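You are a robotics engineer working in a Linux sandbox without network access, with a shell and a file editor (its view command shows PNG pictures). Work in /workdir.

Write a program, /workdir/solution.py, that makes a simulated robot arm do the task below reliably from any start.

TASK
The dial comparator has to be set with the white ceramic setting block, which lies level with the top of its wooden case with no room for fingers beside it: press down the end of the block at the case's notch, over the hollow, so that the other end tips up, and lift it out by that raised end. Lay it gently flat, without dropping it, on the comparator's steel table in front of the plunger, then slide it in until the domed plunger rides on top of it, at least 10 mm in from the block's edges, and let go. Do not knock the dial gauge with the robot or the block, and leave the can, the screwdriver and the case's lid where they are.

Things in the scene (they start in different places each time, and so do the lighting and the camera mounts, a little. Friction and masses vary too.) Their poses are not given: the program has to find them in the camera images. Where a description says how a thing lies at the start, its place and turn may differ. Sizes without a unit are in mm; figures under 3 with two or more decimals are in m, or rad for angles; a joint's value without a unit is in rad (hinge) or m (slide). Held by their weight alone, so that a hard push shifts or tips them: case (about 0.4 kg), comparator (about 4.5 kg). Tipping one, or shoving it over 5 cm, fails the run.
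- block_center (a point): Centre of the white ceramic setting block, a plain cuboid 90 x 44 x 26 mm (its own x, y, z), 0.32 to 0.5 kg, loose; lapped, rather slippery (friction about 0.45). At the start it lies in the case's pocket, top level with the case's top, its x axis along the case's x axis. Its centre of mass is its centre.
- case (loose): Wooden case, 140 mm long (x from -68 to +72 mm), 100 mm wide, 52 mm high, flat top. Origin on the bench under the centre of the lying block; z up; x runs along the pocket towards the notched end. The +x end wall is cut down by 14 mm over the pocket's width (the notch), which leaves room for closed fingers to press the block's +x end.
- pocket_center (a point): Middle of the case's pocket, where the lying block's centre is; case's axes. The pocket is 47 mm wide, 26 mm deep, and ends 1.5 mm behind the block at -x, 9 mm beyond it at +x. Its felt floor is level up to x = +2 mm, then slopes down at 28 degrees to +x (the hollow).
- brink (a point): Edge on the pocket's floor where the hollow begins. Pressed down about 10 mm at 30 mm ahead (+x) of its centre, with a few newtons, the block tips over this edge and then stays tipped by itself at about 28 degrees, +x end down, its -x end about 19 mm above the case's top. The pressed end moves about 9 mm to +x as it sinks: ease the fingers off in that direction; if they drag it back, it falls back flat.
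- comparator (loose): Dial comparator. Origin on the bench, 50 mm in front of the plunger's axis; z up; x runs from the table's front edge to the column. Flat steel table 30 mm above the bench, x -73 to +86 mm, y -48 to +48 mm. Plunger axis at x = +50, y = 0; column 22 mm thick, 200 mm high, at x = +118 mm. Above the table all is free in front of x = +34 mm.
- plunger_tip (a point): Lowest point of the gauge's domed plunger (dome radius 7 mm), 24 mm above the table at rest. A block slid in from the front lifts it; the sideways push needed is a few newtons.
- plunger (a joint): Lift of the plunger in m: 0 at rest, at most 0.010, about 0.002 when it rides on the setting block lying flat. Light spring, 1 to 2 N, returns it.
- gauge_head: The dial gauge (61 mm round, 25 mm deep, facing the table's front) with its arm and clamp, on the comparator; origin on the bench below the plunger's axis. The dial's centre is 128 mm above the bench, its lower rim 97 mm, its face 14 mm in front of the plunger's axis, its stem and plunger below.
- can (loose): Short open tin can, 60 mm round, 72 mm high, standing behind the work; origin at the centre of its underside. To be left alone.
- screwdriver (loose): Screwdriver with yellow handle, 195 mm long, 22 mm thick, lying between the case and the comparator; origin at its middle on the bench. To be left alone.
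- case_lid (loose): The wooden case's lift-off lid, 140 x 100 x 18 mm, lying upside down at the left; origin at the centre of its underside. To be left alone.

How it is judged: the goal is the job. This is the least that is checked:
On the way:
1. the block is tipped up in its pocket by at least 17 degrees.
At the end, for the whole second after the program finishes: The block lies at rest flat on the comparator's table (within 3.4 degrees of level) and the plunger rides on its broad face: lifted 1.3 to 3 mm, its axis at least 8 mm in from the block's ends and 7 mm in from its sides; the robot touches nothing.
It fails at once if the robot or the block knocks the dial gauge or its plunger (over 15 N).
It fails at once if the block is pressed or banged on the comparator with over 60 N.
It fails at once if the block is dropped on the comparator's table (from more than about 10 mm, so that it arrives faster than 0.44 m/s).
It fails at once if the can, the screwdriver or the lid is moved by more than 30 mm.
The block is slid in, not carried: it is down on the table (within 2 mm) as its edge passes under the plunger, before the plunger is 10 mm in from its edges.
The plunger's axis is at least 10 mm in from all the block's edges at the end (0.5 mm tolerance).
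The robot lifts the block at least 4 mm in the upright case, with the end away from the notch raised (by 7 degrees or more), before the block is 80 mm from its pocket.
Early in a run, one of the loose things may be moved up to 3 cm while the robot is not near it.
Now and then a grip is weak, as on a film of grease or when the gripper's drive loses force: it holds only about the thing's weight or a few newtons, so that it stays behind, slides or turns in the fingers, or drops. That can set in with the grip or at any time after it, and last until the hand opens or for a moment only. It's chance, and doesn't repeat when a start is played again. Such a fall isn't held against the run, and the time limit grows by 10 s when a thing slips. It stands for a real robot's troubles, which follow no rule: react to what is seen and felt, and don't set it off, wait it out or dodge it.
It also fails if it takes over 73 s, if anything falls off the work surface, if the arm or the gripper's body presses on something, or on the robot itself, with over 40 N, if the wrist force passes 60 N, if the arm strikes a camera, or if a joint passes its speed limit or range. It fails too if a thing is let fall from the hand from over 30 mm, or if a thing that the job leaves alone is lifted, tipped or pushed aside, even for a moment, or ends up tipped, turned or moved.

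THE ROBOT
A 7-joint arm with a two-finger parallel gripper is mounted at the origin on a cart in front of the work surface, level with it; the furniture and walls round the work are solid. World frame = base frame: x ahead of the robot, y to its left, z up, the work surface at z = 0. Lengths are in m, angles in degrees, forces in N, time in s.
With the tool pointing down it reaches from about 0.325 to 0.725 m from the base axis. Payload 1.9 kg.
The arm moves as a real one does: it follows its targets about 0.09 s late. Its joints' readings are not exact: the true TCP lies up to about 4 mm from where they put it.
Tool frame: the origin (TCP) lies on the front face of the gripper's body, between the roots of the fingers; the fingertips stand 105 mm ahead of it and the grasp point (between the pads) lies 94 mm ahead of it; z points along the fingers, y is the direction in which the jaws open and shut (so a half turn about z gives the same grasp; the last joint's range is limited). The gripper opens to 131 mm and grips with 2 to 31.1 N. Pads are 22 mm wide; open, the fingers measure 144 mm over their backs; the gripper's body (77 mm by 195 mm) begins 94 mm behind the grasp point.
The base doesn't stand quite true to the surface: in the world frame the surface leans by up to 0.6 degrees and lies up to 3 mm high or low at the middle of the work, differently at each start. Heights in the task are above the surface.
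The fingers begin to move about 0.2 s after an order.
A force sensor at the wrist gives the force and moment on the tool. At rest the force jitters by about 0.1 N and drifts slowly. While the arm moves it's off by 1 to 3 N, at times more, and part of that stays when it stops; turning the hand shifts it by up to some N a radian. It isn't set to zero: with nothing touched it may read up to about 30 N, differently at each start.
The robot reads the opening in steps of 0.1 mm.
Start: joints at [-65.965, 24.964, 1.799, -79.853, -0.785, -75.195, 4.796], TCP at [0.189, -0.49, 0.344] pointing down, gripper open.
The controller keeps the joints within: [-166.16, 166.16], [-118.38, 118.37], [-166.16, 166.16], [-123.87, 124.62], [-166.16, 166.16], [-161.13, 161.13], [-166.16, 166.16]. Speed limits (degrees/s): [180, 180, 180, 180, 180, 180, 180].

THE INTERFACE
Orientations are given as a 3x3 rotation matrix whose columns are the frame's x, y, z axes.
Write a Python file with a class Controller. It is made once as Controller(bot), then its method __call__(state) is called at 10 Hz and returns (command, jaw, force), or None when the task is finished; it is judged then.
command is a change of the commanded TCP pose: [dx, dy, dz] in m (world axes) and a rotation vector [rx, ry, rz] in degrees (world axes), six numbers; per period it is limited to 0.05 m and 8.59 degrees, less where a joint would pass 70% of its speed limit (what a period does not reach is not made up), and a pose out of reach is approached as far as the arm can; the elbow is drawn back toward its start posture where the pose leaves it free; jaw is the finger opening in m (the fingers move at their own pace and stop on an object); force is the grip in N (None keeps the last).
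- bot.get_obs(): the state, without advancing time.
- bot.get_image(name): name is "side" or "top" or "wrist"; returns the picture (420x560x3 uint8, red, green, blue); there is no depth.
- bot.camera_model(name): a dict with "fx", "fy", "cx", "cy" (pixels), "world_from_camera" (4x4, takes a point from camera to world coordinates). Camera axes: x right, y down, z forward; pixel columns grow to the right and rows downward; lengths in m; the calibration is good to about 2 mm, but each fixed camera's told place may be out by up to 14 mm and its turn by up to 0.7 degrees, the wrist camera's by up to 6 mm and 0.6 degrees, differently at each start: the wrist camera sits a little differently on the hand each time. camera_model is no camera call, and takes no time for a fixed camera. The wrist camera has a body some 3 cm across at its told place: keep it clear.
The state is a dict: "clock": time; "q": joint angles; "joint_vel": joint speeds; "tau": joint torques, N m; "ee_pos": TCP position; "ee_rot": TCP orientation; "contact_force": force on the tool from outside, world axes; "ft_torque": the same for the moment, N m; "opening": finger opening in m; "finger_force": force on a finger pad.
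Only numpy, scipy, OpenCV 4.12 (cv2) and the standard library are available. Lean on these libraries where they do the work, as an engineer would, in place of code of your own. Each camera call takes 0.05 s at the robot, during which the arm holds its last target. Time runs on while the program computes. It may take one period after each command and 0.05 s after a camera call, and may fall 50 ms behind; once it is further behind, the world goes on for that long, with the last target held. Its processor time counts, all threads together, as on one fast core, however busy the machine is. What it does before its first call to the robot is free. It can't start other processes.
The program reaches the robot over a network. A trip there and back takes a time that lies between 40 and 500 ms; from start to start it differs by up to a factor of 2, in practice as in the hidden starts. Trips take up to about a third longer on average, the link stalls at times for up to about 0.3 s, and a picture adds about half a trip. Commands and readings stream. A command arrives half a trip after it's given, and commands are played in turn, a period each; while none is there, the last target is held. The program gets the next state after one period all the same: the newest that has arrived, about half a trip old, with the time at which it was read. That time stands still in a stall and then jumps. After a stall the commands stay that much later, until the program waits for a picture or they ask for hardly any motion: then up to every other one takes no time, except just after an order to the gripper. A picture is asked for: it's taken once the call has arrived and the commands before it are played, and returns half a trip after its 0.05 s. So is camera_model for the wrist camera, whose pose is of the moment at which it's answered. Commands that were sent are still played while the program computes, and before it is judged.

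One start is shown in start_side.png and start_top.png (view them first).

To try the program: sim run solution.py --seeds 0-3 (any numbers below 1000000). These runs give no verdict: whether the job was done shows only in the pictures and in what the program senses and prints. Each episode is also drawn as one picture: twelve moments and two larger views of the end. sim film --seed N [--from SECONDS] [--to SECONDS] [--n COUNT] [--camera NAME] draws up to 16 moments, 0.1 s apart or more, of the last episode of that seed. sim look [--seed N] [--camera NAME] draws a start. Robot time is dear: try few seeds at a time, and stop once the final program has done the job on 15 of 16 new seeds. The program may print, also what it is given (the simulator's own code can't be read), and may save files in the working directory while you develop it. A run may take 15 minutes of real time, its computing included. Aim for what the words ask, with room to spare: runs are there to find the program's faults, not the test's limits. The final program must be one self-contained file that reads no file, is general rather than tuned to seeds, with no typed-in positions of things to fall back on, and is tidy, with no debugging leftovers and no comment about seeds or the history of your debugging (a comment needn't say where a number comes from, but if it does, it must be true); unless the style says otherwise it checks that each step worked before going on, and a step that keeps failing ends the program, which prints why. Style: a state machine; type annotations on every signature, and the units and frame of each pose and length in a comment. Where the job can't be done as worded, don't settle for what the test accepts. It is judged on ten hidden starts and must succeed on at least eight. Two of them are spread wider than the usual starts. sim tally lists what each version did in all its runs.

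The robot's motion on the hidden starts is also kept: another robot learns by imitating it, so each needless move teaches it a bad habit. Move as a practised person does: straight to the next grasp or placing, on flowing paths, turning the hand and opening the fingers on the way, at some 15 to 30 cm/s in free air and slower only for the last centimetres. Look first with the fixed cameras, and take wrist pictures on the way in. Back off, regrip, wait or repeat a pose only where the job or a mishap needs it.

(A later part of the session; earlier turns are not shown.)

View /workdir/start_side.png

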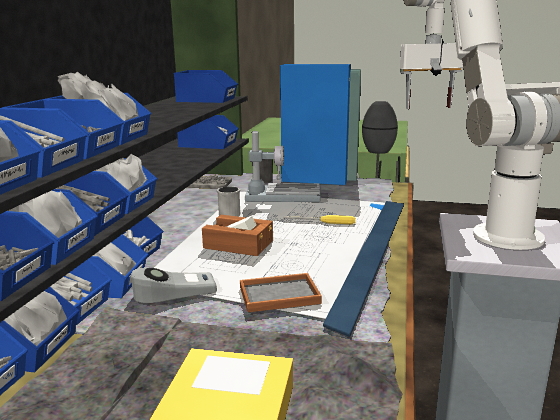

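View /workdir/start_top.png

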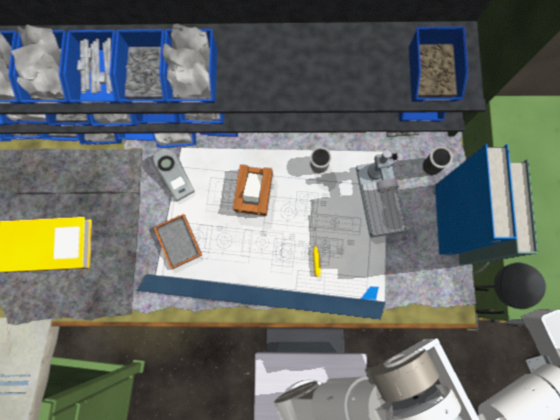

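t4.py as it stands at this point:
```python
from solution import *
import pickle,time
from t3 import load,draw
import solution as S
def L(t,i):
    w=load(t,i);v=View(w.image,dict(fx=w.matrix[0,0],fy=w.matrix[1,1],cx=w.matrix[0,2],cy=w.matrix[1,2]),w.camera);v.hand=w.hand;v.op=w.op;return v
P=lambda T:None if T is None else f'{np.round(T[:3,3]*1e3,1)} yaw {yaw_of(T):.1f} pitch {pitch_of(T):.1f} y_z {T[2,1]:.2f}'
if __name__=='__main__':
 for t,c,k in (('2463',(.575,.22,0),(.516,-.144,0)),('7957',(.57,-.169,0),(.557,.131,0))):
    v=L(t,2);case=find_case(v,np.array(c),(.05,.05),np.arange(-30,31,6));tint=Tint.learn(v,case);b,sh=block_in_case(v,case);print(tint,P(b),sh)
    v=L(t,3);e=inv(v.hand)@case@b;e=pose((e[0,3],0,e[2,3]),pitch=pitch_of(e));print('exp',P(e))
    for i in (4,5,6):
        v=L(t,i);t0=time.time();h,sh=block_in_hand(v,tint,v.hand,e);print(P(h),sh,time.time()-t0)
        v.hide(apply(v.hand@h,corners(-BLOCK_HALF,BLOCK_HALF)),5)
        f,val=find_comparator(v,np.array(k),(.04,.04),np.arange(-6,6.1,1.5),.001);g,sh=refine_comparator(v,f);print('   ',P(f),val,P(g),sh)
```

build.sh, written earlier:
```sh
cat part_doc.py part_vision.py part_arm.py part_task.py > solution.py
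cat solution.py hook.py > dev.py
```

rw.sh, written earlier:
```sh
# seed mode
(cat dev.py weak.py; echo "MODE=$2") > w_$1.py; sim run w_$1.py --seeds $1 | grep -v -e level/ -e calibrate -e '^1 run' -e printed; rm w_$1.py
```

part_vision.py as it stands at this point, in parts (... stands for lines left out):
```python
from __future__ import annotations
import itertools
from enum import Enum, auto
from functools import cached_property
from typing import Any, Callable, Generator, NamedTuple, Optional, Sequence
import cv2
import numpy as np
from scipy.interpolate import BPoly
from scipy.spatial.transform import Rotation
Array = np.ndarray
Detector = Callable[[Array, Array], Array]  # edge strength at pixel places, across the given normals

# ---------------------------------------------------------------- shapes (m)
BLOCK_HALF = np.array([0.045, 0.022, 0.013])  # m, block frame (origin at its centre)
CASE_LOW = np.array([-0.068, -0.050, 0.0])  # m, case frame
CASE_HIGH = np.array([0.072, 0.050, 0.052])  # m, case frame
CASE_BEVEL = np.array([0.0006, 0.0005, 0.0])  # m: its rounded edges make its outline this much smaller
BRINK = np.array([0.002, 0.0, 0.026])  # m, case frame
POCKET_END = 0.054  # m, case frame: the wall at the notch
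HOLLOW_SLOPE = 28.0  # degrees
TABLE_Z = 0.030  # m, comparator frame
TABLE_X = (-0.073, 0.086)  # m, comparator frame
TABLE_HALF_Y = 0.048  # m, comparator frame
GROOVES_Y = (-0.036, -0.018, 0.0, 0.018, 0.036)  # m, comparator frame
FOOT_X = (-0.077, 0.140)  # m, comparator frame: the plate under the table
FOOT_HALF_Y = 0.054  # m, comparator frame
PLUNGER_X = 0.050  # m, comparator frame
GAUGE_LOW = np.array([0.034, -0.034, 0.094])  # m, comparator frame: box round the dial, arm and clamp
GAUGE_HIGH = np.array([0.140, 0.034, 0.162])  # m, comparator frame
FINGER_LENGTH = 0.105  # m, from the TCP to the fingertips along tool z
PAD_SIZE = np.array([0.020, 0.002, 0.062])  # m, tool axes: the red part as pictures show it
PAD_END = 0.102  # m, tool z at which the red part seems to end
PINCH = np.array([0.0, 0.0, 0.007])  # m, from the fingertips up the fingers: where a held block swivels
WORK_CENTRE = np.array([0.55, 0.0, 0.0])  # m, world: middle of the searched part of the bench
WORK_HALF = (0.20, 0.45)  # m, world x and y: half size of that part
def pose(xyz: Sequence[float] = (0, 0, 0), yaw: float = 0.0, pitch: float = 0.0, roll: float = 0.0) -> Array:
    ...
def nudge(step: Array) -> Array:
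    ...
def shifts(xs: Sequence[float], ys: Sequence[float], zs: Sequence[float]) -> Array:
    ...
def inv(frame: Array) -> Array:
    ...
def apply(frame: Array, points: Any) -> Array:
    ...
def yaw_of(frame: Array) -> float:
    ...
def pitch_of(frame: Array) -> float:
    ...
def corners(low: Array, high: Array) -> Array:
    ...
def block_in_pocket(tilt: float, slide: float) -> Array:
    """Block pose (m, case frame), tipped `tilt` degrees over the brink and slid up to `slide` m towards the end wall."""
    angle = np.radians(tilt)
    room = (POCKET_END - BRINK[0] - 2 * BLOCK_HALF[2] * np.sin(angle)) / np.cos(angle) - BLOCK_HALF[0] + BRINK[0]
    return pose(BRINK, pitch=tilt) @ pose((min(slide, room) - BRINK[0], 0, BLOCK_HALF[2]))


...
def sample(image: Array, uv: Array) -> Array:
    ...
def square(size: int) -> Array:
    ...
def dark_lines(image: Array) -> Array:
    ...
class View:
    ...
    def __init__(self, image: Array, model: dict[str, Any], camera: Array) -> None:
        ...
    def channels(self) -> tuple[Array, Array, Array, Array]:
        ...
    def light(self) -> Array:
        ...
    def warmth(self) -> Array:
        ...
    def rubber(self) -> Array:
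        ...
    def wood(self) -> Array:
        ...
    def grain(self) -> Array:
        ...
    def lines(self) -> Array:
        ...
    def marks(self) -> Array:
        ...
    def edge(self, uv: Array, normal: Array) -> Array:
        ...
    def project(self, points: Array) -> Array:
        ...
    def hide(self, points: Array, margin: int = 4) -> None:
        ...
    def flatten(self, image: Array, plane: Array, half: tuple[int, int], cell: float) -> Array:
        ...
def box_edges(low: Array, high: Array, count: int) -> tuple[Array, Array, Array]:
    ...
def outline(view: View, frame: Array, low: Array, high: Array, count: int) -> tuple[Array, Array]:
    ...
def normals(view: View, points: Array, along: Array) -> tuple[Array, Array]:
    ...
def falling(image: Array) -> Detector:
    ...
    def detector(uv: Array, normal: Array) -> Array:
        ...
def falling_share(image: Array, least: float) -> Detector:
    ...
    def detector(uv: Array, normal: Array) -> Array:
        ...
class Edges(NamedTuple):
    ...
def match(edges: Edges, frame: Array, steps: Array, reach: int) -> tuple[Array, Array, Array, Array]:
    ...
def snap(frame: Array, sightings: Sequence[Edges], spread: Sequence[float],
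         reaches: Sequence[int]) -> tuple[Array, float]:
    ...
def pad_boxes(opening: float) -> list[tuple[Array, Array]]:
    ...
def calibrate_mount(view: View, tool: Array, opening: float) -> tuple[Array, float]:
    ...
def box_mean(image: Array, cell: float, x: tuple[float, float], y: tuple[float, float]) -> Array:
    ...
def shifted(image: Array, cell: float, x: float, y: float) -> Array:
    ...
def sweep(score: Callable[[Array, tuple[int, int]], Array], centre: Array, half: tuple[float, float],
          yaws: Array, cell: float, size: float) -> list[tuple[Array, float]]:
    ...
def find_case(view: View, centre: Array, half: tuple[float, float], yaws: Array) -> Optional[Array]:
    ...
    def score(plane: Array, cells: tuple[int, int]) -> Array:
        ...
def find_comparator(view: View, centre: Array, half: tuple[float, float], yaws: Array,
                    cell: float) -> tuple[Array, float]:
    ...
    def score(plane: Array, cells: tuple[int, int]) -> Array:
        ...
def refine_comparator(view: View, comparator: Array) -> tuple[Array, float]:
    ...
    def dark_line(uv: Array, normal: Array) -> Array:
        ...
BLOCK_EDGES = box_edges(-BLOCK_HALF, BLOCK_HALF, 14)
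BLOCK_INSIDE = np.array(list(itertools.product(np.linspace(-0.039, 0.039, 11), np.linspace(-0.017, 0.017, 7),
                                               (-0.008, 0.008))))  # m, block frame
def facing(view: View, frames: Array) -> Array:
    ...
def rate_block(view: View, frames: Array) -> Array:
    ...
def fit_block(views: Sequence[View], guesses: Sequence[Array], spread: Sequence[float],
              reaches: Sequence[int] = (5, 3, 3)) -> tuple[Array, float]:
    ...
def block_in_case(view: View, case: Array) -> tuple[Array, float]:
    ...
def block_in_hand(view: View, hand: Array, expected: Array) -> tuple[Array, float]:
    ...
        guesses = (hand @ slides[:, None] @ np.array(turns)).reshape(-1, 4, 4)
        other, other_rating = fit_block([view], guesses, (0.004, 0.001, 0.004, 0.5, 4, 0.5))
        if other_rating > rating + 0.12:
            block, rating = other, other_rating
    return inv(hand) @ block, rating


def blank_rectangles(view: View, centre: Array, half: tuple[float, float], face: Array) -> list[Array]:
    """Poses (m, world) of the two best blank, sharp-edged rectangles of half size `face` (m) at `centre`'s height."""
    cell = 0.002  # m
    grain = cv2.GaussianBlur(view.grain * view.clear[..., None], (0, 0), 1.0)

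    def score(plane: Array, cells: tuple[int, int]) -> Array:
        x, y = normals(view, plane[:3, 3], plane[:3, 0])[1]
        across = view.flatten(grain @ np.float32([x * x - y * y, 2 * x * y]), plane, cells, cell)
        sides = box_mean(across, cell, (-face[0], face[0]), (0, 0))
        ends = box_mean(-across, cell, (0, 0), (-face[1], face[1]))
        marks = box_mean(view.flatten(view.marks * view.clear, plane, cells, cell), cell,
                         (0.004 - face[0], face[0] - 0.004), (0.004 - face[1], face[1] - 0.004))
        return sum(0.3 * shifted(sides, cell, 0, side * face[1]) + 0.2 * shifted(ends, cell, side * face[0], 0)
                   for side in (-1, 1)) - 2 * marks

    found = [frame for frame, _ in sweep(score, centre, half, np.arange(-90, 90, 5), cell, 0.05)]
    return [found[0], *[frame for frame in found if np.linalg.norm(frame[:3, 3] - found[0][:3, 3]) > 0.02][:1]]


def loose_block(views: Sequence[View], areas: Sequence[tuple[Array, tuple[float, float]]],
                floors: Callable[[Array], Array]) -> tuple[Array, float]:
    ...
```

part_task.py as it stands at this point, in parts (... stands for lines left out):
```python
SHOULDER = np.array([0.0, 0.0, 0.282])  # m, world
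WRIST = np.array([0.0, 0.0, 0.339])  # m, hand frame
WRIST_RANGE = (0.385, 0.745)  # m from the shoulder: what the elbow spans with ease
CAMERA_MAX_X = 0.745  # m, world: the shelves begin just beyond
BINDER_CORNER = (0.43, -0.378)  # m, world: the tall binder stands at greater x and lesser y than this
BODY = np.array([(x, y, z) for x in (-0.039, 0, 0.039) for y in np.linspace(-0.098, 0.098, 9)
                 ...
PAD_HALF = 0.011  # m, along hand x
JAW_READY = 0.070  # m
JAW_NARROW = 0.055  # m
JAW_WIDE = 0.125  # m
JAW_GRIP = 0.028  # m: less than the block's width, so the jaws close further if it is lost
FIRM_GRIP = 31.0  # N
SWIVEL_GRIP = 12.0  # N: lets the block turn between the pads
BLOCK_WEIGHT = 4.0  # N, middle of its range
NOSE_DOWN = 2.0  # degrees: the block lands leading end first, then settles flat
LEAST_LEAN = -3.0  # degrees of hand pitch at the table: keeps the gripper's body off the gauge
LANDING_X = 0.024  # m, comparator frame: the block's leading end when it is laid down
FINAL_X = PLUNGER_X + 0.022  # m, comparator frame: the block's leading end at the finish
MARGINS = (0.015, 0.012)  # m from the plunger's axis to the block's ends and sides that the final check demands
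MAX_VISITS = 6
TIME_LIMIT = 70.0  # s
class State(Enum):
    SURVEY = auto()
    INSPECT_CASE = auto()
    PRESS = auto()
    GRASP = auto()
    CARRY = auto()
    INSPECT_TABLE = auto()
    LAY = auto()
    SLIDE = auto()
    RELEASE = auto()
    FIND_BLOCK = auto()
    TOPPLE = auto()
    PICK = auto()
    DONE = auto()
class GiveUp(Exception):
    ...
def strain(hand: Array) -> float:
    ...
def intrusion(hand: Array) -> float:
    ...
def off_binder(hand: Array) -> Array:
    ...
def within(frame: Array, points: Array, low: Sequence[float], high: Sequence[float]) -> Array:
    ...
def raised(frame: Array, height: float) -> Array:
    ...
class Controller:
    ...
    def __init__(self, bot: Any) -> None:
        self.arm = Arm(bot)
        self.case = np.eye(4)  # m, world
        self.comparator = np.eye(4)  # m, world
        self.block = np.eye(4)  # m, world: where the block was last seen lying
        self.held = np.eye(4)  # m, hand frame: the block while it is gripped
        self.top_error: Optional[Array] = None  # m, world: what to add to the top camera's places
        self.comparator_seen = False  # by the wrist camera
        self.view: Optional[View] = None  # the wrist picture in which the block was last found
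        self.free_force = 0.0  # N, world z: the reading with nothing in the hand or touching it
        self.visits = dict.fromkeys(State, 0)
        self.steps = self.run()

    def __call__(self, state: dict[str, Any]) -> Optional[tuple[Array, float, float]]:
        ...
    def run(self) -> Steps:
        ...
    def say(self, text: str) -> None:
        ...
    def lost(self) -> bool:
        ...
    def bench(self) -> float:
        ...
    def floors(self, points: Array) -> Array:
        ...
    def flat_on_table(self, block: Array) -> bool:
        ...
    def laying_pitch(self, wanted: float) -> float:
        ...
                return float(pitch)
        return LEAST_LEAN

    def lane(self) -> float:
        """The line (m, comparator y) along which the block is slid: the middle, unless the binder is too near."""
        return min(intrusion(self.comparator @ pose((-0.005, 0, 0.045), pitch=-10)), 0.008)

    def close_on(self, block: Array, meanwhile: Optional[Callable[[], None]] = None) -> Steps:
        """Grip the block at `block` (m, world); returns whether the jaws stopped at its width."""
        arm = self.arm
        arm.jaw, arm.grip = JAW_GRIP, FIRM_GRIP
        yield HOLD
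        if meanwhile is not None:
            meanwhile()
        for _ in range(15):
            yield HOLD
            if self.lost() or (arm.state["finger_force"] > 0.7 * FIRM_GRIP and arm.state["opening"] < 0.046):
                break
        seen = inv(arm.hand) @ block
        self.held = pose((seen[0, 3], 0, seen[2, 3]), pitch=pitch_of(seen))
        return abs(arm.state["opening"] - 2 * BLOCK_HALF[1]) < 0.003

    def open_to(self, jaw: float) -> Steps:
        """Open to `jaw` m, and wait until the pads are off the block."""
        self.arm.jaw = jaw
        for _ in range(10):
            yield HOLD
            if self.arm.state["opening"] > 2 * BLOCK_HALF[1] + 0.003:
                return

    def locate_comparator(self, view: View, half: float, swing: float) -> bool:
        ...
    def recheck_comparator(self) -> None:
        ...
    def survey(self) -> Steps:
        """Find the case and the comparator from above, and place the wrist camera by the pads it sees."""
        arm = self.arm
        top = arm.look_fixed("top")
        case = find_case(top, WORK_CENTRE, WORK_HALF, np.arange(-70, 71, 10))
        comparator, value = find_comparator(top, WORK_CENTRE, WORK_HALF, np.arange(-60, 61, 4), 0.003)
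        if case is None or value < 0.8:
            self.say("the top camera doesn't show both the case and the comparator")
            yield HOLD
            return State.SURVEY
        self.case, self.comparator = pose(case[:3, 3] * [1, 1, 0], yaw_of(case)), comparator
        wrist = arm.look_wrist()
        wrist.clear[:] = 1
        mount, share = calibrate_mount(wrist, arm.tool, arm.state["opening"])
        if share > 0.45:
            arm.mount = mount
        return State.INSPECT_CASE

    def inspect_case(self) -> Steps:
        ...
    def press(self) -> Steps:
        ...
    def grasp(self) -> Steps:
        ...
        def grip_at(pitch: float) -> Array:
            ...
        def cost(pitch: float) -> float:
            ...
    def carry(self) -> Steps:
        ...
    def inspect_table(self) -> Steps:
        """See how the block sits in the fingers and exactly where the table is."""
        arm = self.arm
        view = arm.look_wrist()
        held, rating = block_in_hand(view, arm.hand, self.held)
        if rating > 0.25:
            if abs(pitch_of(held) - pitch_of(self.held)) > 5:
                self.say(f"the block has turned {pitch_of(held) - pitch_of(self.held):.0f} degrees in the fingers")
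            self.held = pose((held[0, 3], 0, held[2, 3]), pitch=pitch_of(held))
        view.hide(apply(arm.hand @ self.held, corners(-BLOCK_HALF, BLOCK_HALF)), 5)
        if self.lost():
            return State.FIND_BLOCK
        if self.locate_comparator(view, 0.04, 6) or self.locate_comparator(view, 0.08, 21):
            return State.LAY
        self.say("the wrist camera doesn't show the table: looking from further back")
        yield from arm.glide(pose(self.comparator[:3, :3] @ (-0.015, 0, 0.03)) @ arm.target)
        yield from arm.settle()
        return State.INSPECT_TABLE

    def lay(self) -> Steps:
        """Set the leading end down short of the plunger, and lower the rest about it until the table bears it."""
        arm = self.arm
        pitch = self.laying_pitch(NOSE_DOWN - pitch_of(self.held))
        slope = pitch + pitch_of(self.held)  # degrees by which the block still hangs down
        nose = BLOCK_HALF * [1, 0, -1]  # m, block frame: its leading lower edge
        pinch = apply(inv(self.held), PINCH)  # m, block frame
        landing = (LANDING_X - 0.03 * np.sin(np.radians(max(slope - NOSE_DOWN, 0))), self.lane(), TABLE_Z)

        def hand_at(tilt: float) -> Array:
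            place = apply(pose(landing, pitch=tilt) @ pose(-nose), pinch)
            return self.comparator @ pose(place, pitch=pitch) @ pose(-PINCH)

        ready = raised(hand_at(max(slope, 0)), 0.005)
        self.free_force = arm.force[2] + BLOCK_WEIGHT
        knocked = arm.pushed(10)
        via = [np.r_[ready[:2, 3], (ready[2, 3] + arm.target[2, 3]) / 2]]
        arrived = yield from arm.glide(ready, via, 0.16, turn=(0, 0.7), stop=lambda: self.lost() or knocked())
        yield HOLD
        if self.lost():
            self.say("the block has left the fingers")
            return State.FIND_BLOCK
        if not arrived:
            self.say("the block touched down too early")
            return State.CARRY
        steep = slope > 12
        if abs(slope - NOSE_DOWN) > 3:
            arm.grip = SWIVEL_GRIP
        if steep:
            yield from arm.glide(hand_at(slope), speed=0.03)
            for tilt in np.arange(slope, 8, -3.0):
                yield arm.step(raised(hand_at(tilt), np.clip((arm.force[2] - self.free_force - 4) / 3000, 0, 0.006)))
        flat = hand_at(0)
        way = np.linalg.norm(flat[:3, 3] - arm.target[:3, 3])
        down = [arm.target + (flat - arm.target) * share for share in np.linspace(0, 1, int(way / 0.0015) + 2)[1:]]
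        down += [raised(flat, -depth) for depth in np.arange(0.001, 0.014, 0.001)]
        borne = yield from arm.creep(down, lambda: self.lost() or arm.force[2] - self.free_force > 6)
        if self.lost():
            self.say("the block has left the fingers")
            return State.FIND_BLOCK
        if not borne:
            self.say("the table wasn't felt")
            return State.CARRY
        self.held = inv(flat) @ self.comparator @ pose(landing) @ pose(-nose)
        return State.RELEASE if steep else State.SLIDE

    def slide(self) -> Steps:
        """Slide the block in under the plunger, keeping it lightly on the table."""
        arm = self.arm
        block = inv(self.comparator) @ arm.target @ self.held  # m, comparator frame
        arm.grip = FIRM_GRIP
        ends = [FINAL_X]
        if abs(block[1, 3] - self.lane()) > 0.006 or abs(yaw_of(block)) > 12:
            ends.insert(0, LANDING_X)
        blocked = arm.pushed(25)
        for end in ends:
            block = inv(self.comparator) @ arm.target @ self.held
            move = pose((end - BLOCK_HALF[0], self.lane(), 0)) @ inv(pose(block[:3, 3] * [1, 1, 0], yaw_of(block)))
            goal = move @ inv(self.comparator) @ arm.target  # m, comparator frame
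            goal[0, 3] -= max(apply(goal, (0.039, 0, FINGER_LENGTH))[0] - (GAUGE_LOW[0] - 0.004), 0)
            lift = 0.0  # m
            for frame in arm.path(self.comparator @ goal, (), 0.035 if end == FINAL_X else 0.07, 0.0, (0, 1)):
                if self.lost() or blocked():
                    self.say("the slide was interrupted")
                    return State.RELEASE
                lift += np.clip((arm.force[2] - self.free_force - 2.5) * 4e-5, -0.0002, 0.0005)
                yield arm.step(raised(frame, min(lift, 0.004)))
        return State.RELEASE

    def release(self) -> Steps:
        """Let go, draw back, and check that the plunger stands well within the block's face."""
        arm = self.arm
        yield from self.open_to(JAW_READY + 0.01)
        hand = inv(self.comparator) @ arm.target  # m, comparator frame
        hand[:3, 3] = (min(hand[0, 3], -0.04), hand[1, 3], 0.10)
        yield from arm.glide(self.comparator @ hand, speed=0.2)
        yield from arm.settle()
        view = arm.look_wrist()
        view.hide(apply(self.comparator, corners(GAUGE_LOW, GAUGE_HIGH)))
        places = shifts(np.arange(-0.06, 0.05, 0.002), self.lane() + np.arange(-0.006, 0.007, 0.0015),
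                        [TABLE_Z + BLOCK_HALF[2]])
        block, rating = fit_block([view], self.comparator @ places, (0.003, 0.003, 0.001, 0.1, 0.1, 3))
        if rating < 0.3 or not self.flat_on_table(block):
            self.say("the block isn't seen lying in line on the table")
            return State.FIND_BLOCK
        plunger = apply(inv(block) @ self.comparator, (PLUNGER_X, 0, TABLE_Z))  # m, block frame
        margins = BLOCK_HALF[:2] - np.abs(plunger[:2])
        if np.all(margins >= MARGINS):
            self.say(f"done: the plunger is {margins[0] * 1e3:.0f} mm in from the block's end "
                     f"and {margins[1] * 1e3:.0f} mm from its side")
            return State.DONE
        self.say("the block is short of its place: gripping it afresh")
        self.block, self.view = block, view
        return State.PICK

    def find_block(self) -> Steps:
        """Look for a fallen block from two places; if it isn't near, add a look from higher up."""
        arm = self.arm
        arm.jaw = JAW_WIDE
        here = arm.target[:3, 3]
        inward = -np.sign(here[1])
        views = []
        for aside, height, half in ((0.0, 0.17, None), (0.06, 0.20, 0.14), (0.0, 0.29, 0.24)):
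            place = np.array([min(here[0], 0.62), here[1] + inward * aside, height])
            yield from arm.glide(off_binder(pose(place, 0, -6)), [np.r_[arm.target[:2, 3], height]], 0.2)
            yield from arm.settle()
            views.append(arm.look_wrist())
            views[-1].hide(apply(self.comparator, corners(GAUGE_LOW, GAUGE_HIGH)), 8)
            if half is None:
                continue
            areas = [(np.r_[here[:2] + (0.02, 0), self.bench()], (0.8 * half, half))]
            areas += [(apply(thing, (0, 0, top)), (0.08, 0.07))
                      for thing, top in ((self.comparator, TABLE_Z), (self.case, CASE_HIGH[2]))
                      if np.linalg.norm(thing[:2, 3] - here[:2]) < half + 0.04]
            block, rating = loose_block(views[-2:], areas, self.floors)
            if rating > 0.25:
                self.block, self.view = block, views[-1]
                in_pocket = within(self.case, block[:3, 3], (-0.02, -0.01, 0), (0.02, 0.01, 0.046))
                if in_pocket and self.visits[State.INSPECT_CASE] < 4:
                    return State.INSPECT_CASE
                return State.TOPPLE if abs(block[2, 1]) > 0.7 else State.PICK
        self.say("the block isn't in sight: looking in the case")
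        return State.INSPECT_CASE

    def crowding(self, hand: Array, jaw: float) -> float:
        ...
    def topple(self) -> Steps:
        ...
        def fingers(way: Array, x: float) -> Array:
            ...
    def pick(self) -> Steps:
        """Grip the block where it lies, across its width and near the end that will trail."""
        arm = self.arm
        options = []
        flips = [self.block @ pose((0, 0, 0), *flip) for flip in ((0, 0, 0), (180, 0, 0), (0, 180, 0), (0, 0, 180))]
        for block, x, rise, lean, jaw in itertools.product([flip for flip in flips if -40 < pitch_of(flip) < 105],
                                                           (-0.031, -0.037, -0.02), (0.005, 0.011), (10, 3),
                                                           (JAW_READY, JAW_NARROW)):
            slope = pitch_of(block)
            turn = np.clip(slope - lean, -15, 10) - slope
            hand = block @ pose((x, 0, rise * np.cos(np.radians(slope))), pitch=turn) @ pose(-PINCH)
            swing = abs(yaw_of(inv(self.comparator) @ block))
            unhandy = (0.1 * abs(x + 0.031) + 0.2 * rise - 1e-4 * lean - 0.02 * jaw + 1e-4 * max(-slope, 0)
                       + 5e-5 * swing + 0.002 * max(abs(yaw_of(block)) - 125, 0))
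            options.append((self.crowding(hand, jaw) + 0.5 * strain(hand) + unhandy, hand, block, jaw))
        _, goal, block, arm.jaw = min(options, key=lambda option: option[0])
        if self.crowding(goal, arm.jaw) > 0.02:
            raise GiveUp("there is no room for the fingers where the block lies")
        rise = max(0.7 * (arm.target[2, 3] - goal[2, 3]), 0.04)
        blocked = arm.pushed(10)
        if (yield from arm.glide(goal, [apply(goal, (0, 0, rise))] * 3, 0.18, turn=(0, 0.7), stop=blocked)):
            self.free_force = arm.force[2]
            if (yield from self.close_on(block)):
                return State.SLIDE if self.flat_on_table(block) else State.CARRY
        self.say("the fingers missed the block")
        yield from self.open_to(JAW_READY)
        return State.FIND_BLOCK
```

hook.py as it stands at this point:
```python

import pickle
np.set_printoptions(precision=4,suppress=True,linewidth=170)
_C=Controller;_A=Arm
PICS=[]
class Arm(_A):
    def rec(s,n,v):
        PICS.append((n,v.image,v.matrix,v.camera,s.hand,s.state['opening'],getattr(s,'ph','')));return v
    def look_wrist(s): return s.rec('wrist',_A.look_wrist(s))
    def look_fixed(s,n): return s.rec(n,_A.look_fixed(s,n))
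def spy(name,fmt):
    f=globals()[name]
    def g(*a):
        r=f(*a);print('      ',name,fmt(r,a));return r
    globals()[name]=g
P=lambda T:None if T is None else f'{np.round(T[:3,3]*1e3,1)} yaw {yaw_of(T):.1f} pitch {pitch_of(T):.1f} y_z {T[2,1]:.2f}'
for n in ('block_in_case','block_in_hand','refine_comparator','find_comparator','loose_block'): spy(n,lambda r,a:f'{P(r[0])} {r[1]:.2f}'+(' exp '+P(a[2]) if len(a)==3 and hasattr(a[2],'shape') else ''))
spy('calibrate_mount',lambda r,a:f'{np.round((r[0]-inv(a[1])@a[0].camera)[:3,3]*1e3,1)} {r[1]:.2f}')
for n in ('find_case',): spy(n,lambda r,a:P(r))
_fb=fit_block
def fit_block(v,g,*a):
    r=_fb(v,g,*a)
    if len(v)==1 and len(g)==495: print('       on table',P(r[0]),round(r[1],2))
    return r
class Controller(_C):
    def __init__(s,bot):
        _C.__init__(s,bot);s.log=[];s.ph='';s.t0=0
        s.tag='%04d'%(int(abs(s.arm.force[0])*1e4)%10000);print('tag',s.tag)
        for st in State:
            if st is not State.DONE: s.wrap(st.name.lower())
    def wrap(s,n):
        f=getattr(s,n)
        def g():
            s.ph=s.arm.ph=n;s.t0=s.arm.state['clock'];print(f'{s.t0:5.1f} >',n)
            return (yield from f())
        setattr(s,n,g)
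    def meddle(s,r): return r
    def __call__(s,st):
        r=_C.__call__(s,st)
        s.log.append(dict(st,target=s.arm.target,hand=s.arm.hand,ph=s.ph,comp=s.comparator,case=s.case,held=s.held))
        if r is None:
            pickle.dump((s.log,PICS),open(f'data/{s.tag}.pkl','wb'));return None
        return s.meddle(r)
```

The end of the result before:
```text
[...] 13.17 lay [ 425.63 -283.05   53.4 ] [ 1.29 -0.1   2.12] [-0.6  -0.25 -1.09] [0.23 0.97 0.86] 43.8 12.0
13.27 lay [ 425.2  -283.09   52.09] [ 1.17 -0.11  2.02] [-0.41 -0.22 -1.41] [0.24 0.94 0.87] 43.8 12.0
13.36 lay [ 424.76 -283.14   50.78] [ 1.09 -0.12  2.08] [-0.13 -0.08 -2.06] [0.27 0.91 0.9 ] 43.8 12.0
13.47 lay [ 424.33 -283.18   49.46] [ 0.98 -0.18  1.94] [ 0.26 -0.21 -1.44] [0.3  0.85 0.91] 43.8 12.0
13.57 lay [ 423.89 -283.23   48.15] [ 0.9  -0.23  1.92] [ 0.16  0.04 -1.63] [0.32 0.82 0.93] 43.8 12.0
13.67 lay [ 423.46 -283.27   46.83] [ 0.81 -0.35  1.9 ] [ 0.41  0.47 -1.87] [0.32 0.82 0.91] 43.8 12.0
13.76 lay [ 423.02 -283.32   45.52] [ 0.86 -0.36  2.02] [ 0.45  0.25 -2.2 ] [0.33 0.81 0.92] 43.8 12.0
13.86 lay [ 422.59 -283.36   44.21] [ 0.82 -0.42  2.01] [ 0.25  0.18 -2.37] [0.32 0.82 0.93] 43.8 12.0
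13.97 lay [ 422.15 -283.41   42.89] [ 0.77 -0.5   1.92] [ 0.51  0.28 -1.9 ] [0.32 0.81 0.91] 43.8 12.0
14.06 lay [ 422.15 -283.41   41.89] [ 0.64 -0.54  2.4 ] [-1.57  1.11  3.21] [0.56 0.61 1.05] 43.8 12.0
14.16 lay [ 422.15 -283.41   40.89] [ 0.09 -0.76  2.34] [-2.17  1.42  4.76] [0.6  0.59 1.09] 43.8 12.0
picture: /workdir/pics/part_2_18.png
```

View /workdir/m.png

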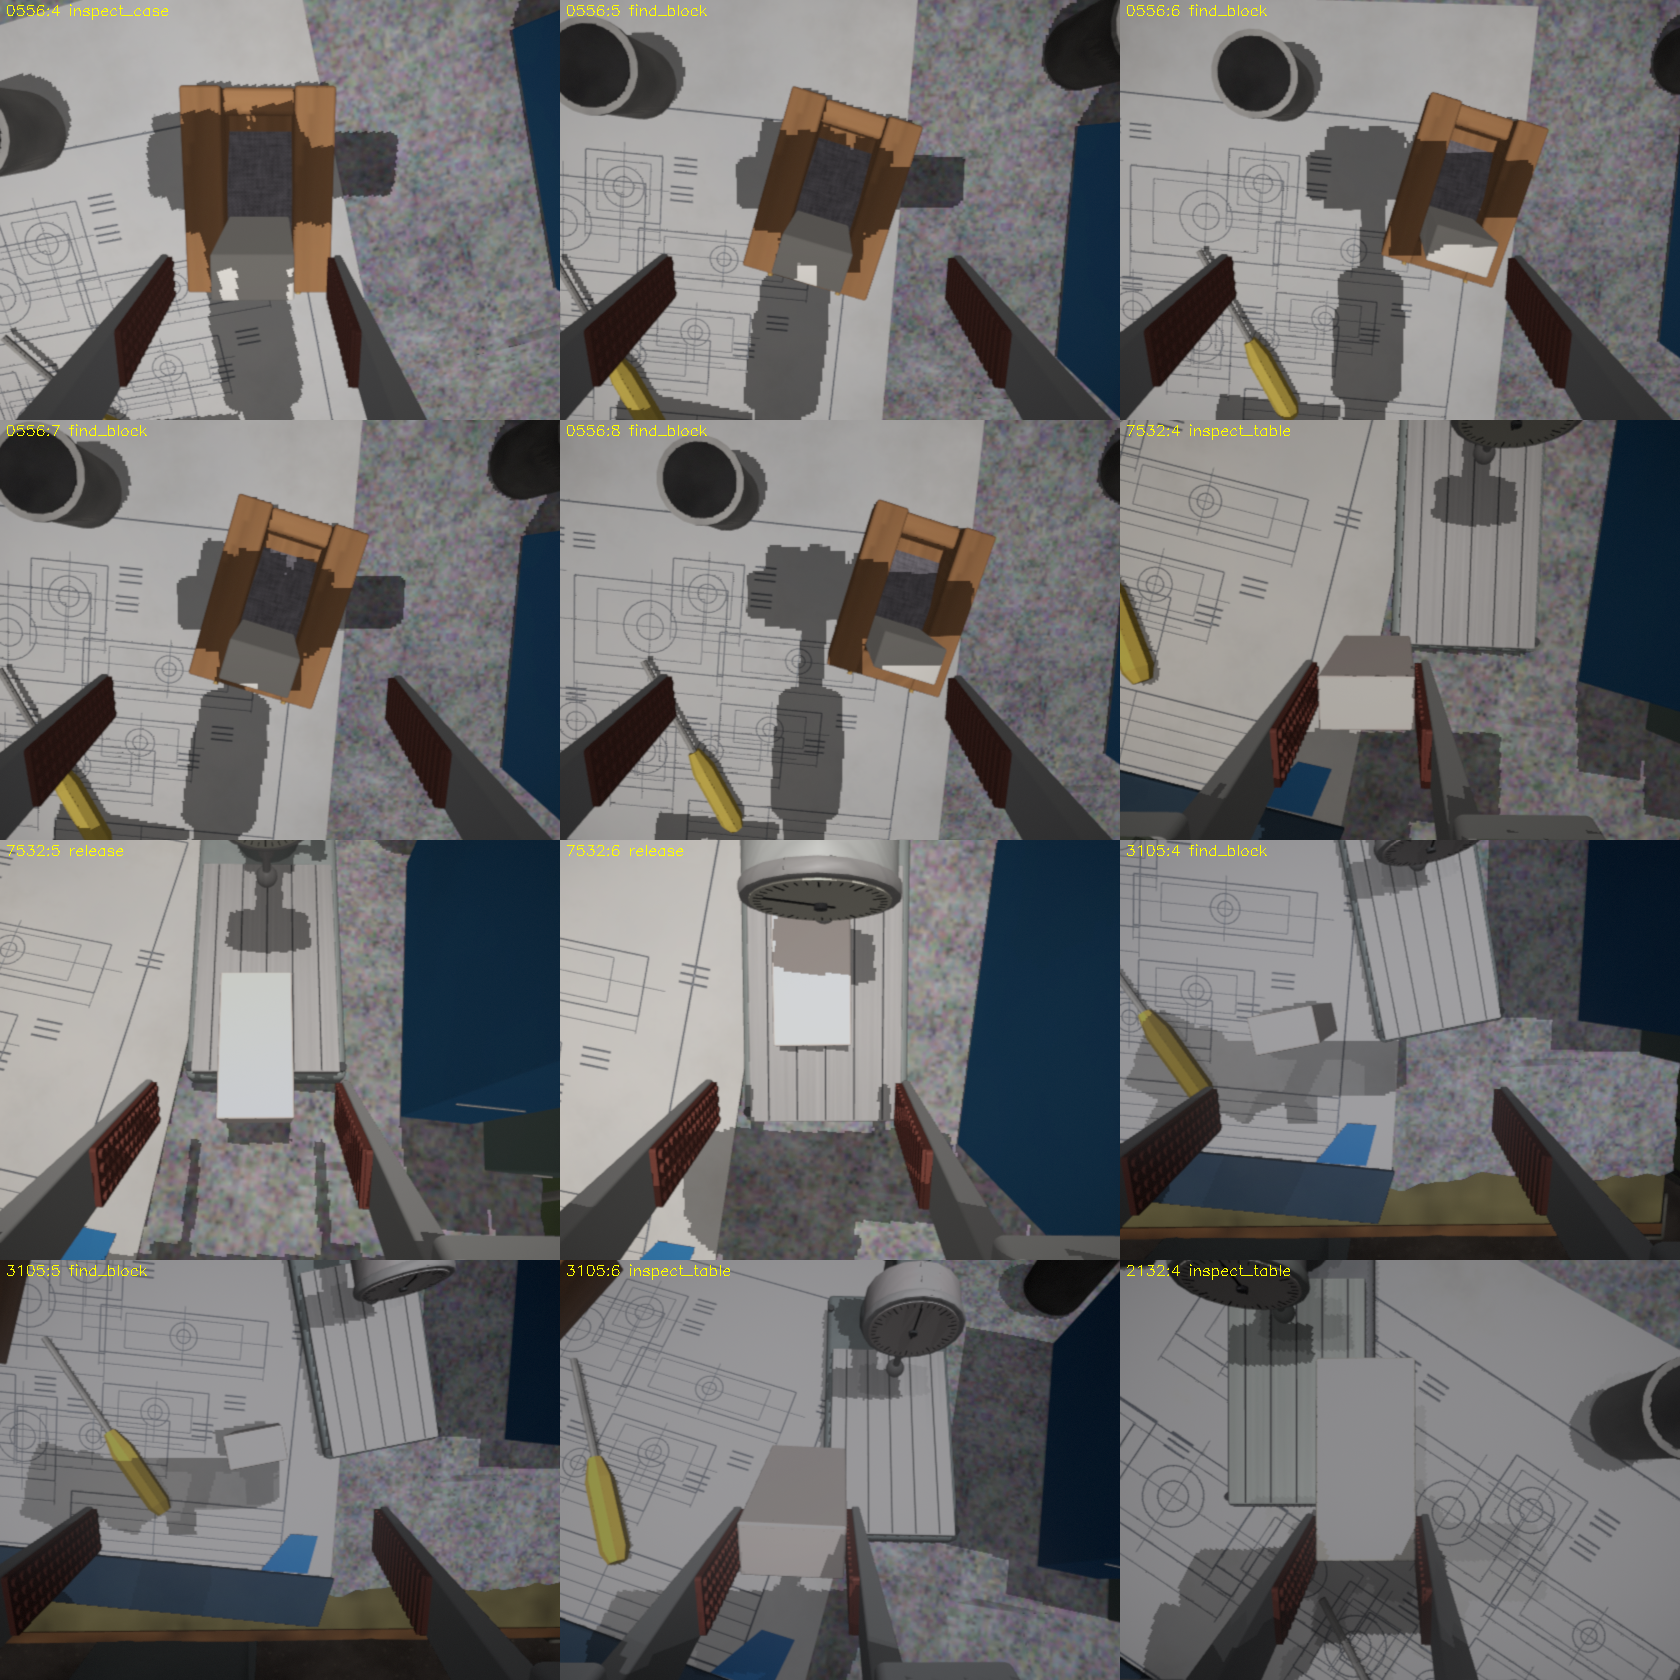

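```bash
cd /workdir; python3 - <<'E'
s=open('part_vision.py').read()
s=s.replace("POCKET_END = 0.054  # m, case frame: the wall at the notch","POCKET_X = (-0.0465, 0.054)  # m, case frame: its end walls").replace("(POCKET_END - BRINK[0] - 2","(POCKET_X[1] - BRINK[0] - 2")
s=s.replace("def blank_rectangles(",'''def reared_block(views: Sequence[View], case: Array) -> tuple[Array, float]:
    """Pose (m, world) and rating of the block standing or leaning on one end in the pocket."""
    guesses = []
    for pitch in range(36, 146, 4):
        turned = pose(pitch=pitch)
        x, _, z = apply(turned, corners(-BLOCK_HALF, BLOCK_HALF)).T
        for place in np.arange(POCKET_X[0], POCKET_X[1], 0.003) - x[z.argmin()]:
            floor = BRINK[2] - np.tan(np.radians(HOLLOW_SLOPE)) * np.maximum(x + place - BRINK[0], 0)
            guesses.append(case @ shifts([place], [0], [(floor - z).max()])[0] @ turned)
    return fit_block(views, guesses, (0.004, 0.002, 0.004, 2, 4, 2))


def blank_rectangles(''')
open('part_vision.py','w').write(s)
s=open('part_task.py').read()
s=s.replace('''            if rating > 0.25:
                self.block, self.view''','''            if np.linalg.norm(self.case[:2, 3] - here[:2]) < half:
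                block, rating = max((block, rating), reared_block(views[-2:], self.case), key=lambda fit: fit[1])
            if rating > least:
                self.block, self.view''')
s=s.replace("for aside, height, half in ((0.0, 0.17, None), (0.06, 0.20, 0.14), (0.0, 0.29, 0.24)):","for aside, height, half, least in ((0.0, 0.17, None, None), (0.06, 0.20, 0.14, 0.32), (0.0, 0.29, 0.24, 0.25)):")
s=s.replace("in_pocket = within(self.case, block[:3, 3], (-0.02, -0.01, 0), (0.02, 0.01, 0.046))","in_pocket = within(self.case, block[:3, 3], (-0.02, -0.01, 0), (0.02, 0.01, 0.046)) and abs(block[2, 2]) > 0.8")
s=s.replace('''            raise GiveUp("there is no room for the fingers where the block lies")
''','''            self.say("there seems to be no room for the fingers where the block lies")
            return State.FIND_BLOCK
''')
s=s.replace("_, goal, block, arm.jaw = min(","_, goal, block, jaw = min(").replace("self.crowding(goal, arm.jaw)","self.crowding(goal, jaw)").replace("        rise = max(0.7","        arm.jaw = jaw\n        rise = max(0.7")
a=s.index("    def lane(");b=s.index("    def close_on(")
s=s[:a]+'''    def track(self) -> Array:
        """Frame (m, world) along whose x axis the block is slid: the comparator's, unless the binder is too near."""
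        for aside, yaw in ((0, 0), (0.003, 0), (0.006, 0), (0.006, -7), (0.006, -14), (0.006, -21), (0.006, -28)):
            track = self.comparator @ pose((PLUNGER_X, 0, 0), yaw) @ pose((-PLUNGER_X, aside, 0))
            if not any(intrusion(track @ pose((x, 0, 0.045), pitch=-10)) for x in (-0.055, -0.03, -0.005)):
                break
        return track

'''+s[b:]
s=s.replace("LANDING_X - 0.03 * np.sin(np.radians(max(slope - NOSE_DOWN, 0))), self.lane(), TABLE_Z)","LANDING_X - 2 * BLOCK_HALF[2] * np.sin(np.radians(max(slope - NOSE_DOWN, 0))), 0, TABLE_Z)")
s=s.replace("        nose = BLOCK_HALF","        track = self.track()\n        nose = BLOCK_HALF")
s=s.replace("return self.comparator @ pose(place, pitch=pitch)","return track @ pose(place, pitch=pitch)").replace("inv(flat) @ self.comparator @","inv(flat) @ track @")
a=s.index("    def slide(");b=s.index("    def release(")
t=s[a:b].replace("self.comparator","track").replace(" - self.lane()","").replace("self.lane()","0").replace("comparator frame","track frame").replace("arm = self.arm\n","arm, track = self.arm, self.track()\n")
s=s[:a]+t+s[b:]
a=s.index("    def release(");b=s.index("    def find_block(")
t=s[a:b].replace("arm = self.arm\n","arm, track = self.arm, self.track()\n").replace("inv(self.comparator) @ arm.target  # m, comparator frame","inv(track) @ arm.target  # m, track frame").replace("glide(self.comparator @ hand","glide(track @ hand").replace("self.lane() + np.arange(-0.006, 0.007, 0.0015),\n                        [","np.arange(-0.006, 0.007, 0.0015), [").replace("self.comparator @ places","track @ places")
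s=s[:a]+t+s[b:]
a=s.index("        if rating > 0.25:\n            if abs(pitch_of(held)");b=s.index("        view.hide(apply(arm.hand @ self.held")
s=s[:a]+'''        turned = pitch_of(held) - pitch_of(self.held)
        if rating > 0.25 and (abs(turned) > 4.5 or np.linalg.norm(held[:3, 3] - self.held[:3, 3]) > 0.005):
            self.say(f"the block has shifted in the fingers, turning {turned:.0f} degrees")
            self.held = pose((held[0, 3], 0, held[2, 3]), pitch=pitch_of(held))
'''+s[b:]
open('part_task.py','w').write(s)
s=open('hook.py').read().replace("'loose_block'):","'loose_block','reared_block'):");open('hook.py','w').write(s)
E
sh build.sh; cat > t10.py <<'E'
from t4 import *
log,pics=pickle.load(open('data/0556.pkl','rb'));c=log[-1]['case']
for i in (5,7):
    t=time.time();b,r=reared_block([L('0556',i),L('0556',i+1)],c);print(P(inv(c)@b),r,time.time()-t)
E
python3 t10.py; sh rw.sh 18 "('carry',4,99,3)"; sh rw.sh 17 "('none',0,0,0);BINDER_CORNER=(.43,-.355)";  sh rw.sh 12 "('none',0,0,0);BINDER_CORNER=(.43,-.355)"
```

```text
[-32.8  -0.1  71.5] yaw -0.3 pitch 89.8 y_z 0.01 0.697668497030872 0.1552901268005371
[-32.6  -0.5  71.2] yaw -0.5 pitch 89.7 y_z 0.00 0.6724233428518014 0.10918760299682617
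seed 18: ran (27.18 s, 1.33 s of it while the program computed)
  peaks (forces smoothed over 0.04 s; joint_speed as a share of its limit): {'wrist_N': 15.55, 'joint_speed': 0.31}
    tag 0556
      0.0 > survey
           find_case [ 601.2 -163.9   -9.5] yaw -18.2 pitch -0.0 y_z -0.00
           find_comparator [485.3 233.9   0. ] yaw 24.0 pitch -0.0 y_z 0.00 1.83
      0.3 > inspect_case
           find_case [ 592.7 -170.6   -1.3] yaw -16.8 pitch -0.0 y_z -0.00
           block_in_case [ 8.1 -0.  37.5] yaw 0.1 pitch 28.0 y_z 0.00 0.87
      3.6 s  the block is tipped up already: no press
      3.6 > grasp
           find_comparator [492.  263.1   0. ] yaw 24.0 pitch -0.0 y_z 0.00 1.82
      5.0 > carry
       WEAK 5.3583
      5.7 s  the block has left the fingers
      5.7 > inspect_case
           find_case [ 592.4 -170.5   -1.1] yaw -16.9 pitch -0.0 y_z 0.00
           block_in_case [-1.8 -0.5 39. ] yaw 0.1 pitch -0.0 y_z 0.00 0.00
      6.7 s  the block isn't seated in its pocket
      6.7 > find_block
           loose_block [ 566.5 -160.3   94.5] yaw 162.0 pitch 88.9 y_z 0.01 0.39
           reared_block [ 561.7 -161.1   70.7] yaw -17.2 pitch 89.7 y_z 0.00 0.70
      8.7 > pick
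     11.6 > carry
     14.3 > inspect_table
           block_in_hand [  4.5   0.2 -25.7] yaw 0.1 pitch 80.0 y_z 0.00 0.65 exp [  5.2   0.  -23.2] yaw -0.0 pitch 79.8 y_z 0.00
           find_comparator [486.6 256.7  -1.3] yaw 22.5 pitch -0.0 y_z 0.00 2.14
           refine_comparator [483.1 254.9   0.2] yaw 23.0 pitch -0.0 y_z 0.00 0.99
     14.4 > lay
     19.8 > release
           on table [447.1 239.1  40.7] yaw 22.8 pitch 0.0 y_z -0.00 0.66
     21.1 s  the block is short of its place: gripping it afresh
     21.1 > pick
     22.4 > slide
     24.5 > release
           on table [508.3 264.9  42.5] yaw 22.9 pitch -0.0 y_z -0.00 0.58
     25.9 s  done: the plunger is 22 mm in from the block's end and 21 mm from its side
seed 18 drawn, picture: /workdir/pics/film_22_18.png
seed 17: ran (15.44 s, 0.17 s of it while the program computed)
  peaks (forces smoothed over 0.04 s; joint_speed as a share of its limit): {'wrist_N': 13.36, 'joint_speed': 0.35}
    tag 7532
      0.0 > survey
           find_case [635.8 134.9 -10.2] yaw -4.7 pitch -0.0 y_z 0.00
           find_comparator [ 506.6 -251.5    0. ] yaw 8.0 pitch -0.0 y_z 0.00 1.48
      0.4 > inspect_case
           find_case [643.  128.   -1.6] yaw -5.4 pitch 0.0 y_z 0.00
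           block_in_case [ 7.9 -0.1 37.6] yaw 0.1 pitch 28.0 y_z 0.00 1.00
      4.9 s  the block is tipped up already: no press
      4.9 > grasp
           find_comparator [ 509.1 -269.3    0. ] yaw 8.0 pitch -0.0 y_z 0.00 1.62
      6.2 > carry
      8.8 > inspect_table
           block_in_hand [ 32.1  -0.1 -13.4] yaw -0.0 pitch 18.3 y_z -0.00 0.60 exp [ 32.7   0.  -11.7] yaw -0.0 pitch 16.0 y_z 0.00
           find_comparator [ 524.7 -280.3   -1.6] yaw 6.5 pitch -0.0 y_z 0.00 2.13
           refine_comparator [ 518.4 -281.6   -4.9] yaw 5.9 pitch -0.0 y_z 0.00 1.00
      8.9 > lay
     11.3 > slide
     12.9 > release
           on table [ 548.4 -263.7   37.6] yaw -21.8 pitch -0.0 y_z 0.00 0.57
     14.1 s  done: the plunger is 22 mm in from the block's end and 17 mm from its side
seed 17 drawn, picture: /workdir/pics/film_23_17.png
seed 12: ran (14.48 s, 0.42 s of it while the program computed)
  peaks (forces smoothed over 0.04 s; joint_speed as a share of its limit): {'wrist_N': 13.28, 'joint_speed': 0.42}
    tag 0415
      0.0 > survey
           find_case [ 496.7 -273.4  -11.7] yaw -13.9 pitch -0.0 y_z -0.00
           find_comparator [496.6 203.2   0. ] yaw -32.0 pitch -0.0 y_z 0.00 1.47
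      0.5 > inspect_case
           find_case [ 495.7 -276.1   -1.1] yaw -12.8 pitch -0.0 y_z -0.00
           block_in_case [ 7.9  0.  37.5] yaw 0.1 pitch 28.0 y_z 0.00 1.00
      3.2 s  the block is tipped up already: no press
      3.2 > grasp
           find_comparator [485.4 213.7   0. ] yaw -32.0 pitch -0.0 y_z 0.00 1.36
      4.8 > carry
      7.5 > inspect_table
           block_in_hand [ 30.5  -1.1 -20.4] yaw -0.9 pitch 24.8 y_z -0.01 0.58 exp [ 32.2   0.  -11.6] yaw -0.0 pitch 16.1 y_z 0.00
      7.6 s  the block has shifted in the fingers, turning 9 degrees
           find_comparator [481.9 203.1  -1.1] yaw -32.0 pitch -0.0 y_z 0.00 1.67
           refine_comparator [478.7 205.5  -1.4] yaw -31.6 pitch -0.0 y_z -0.00 1.00
      7.6 > lay
     10.3 > slide
     11.9 > release
           on table [502.3 192.3  41.2] yaw -32.5 pitch 0.0 y_z 0.00 0.54
     13.2 s  done: the plunger is 22 mm in from the block's end and 21 mm from its side
seed 12 drawn, picture: /workdir/pics/film_24_12.png
```

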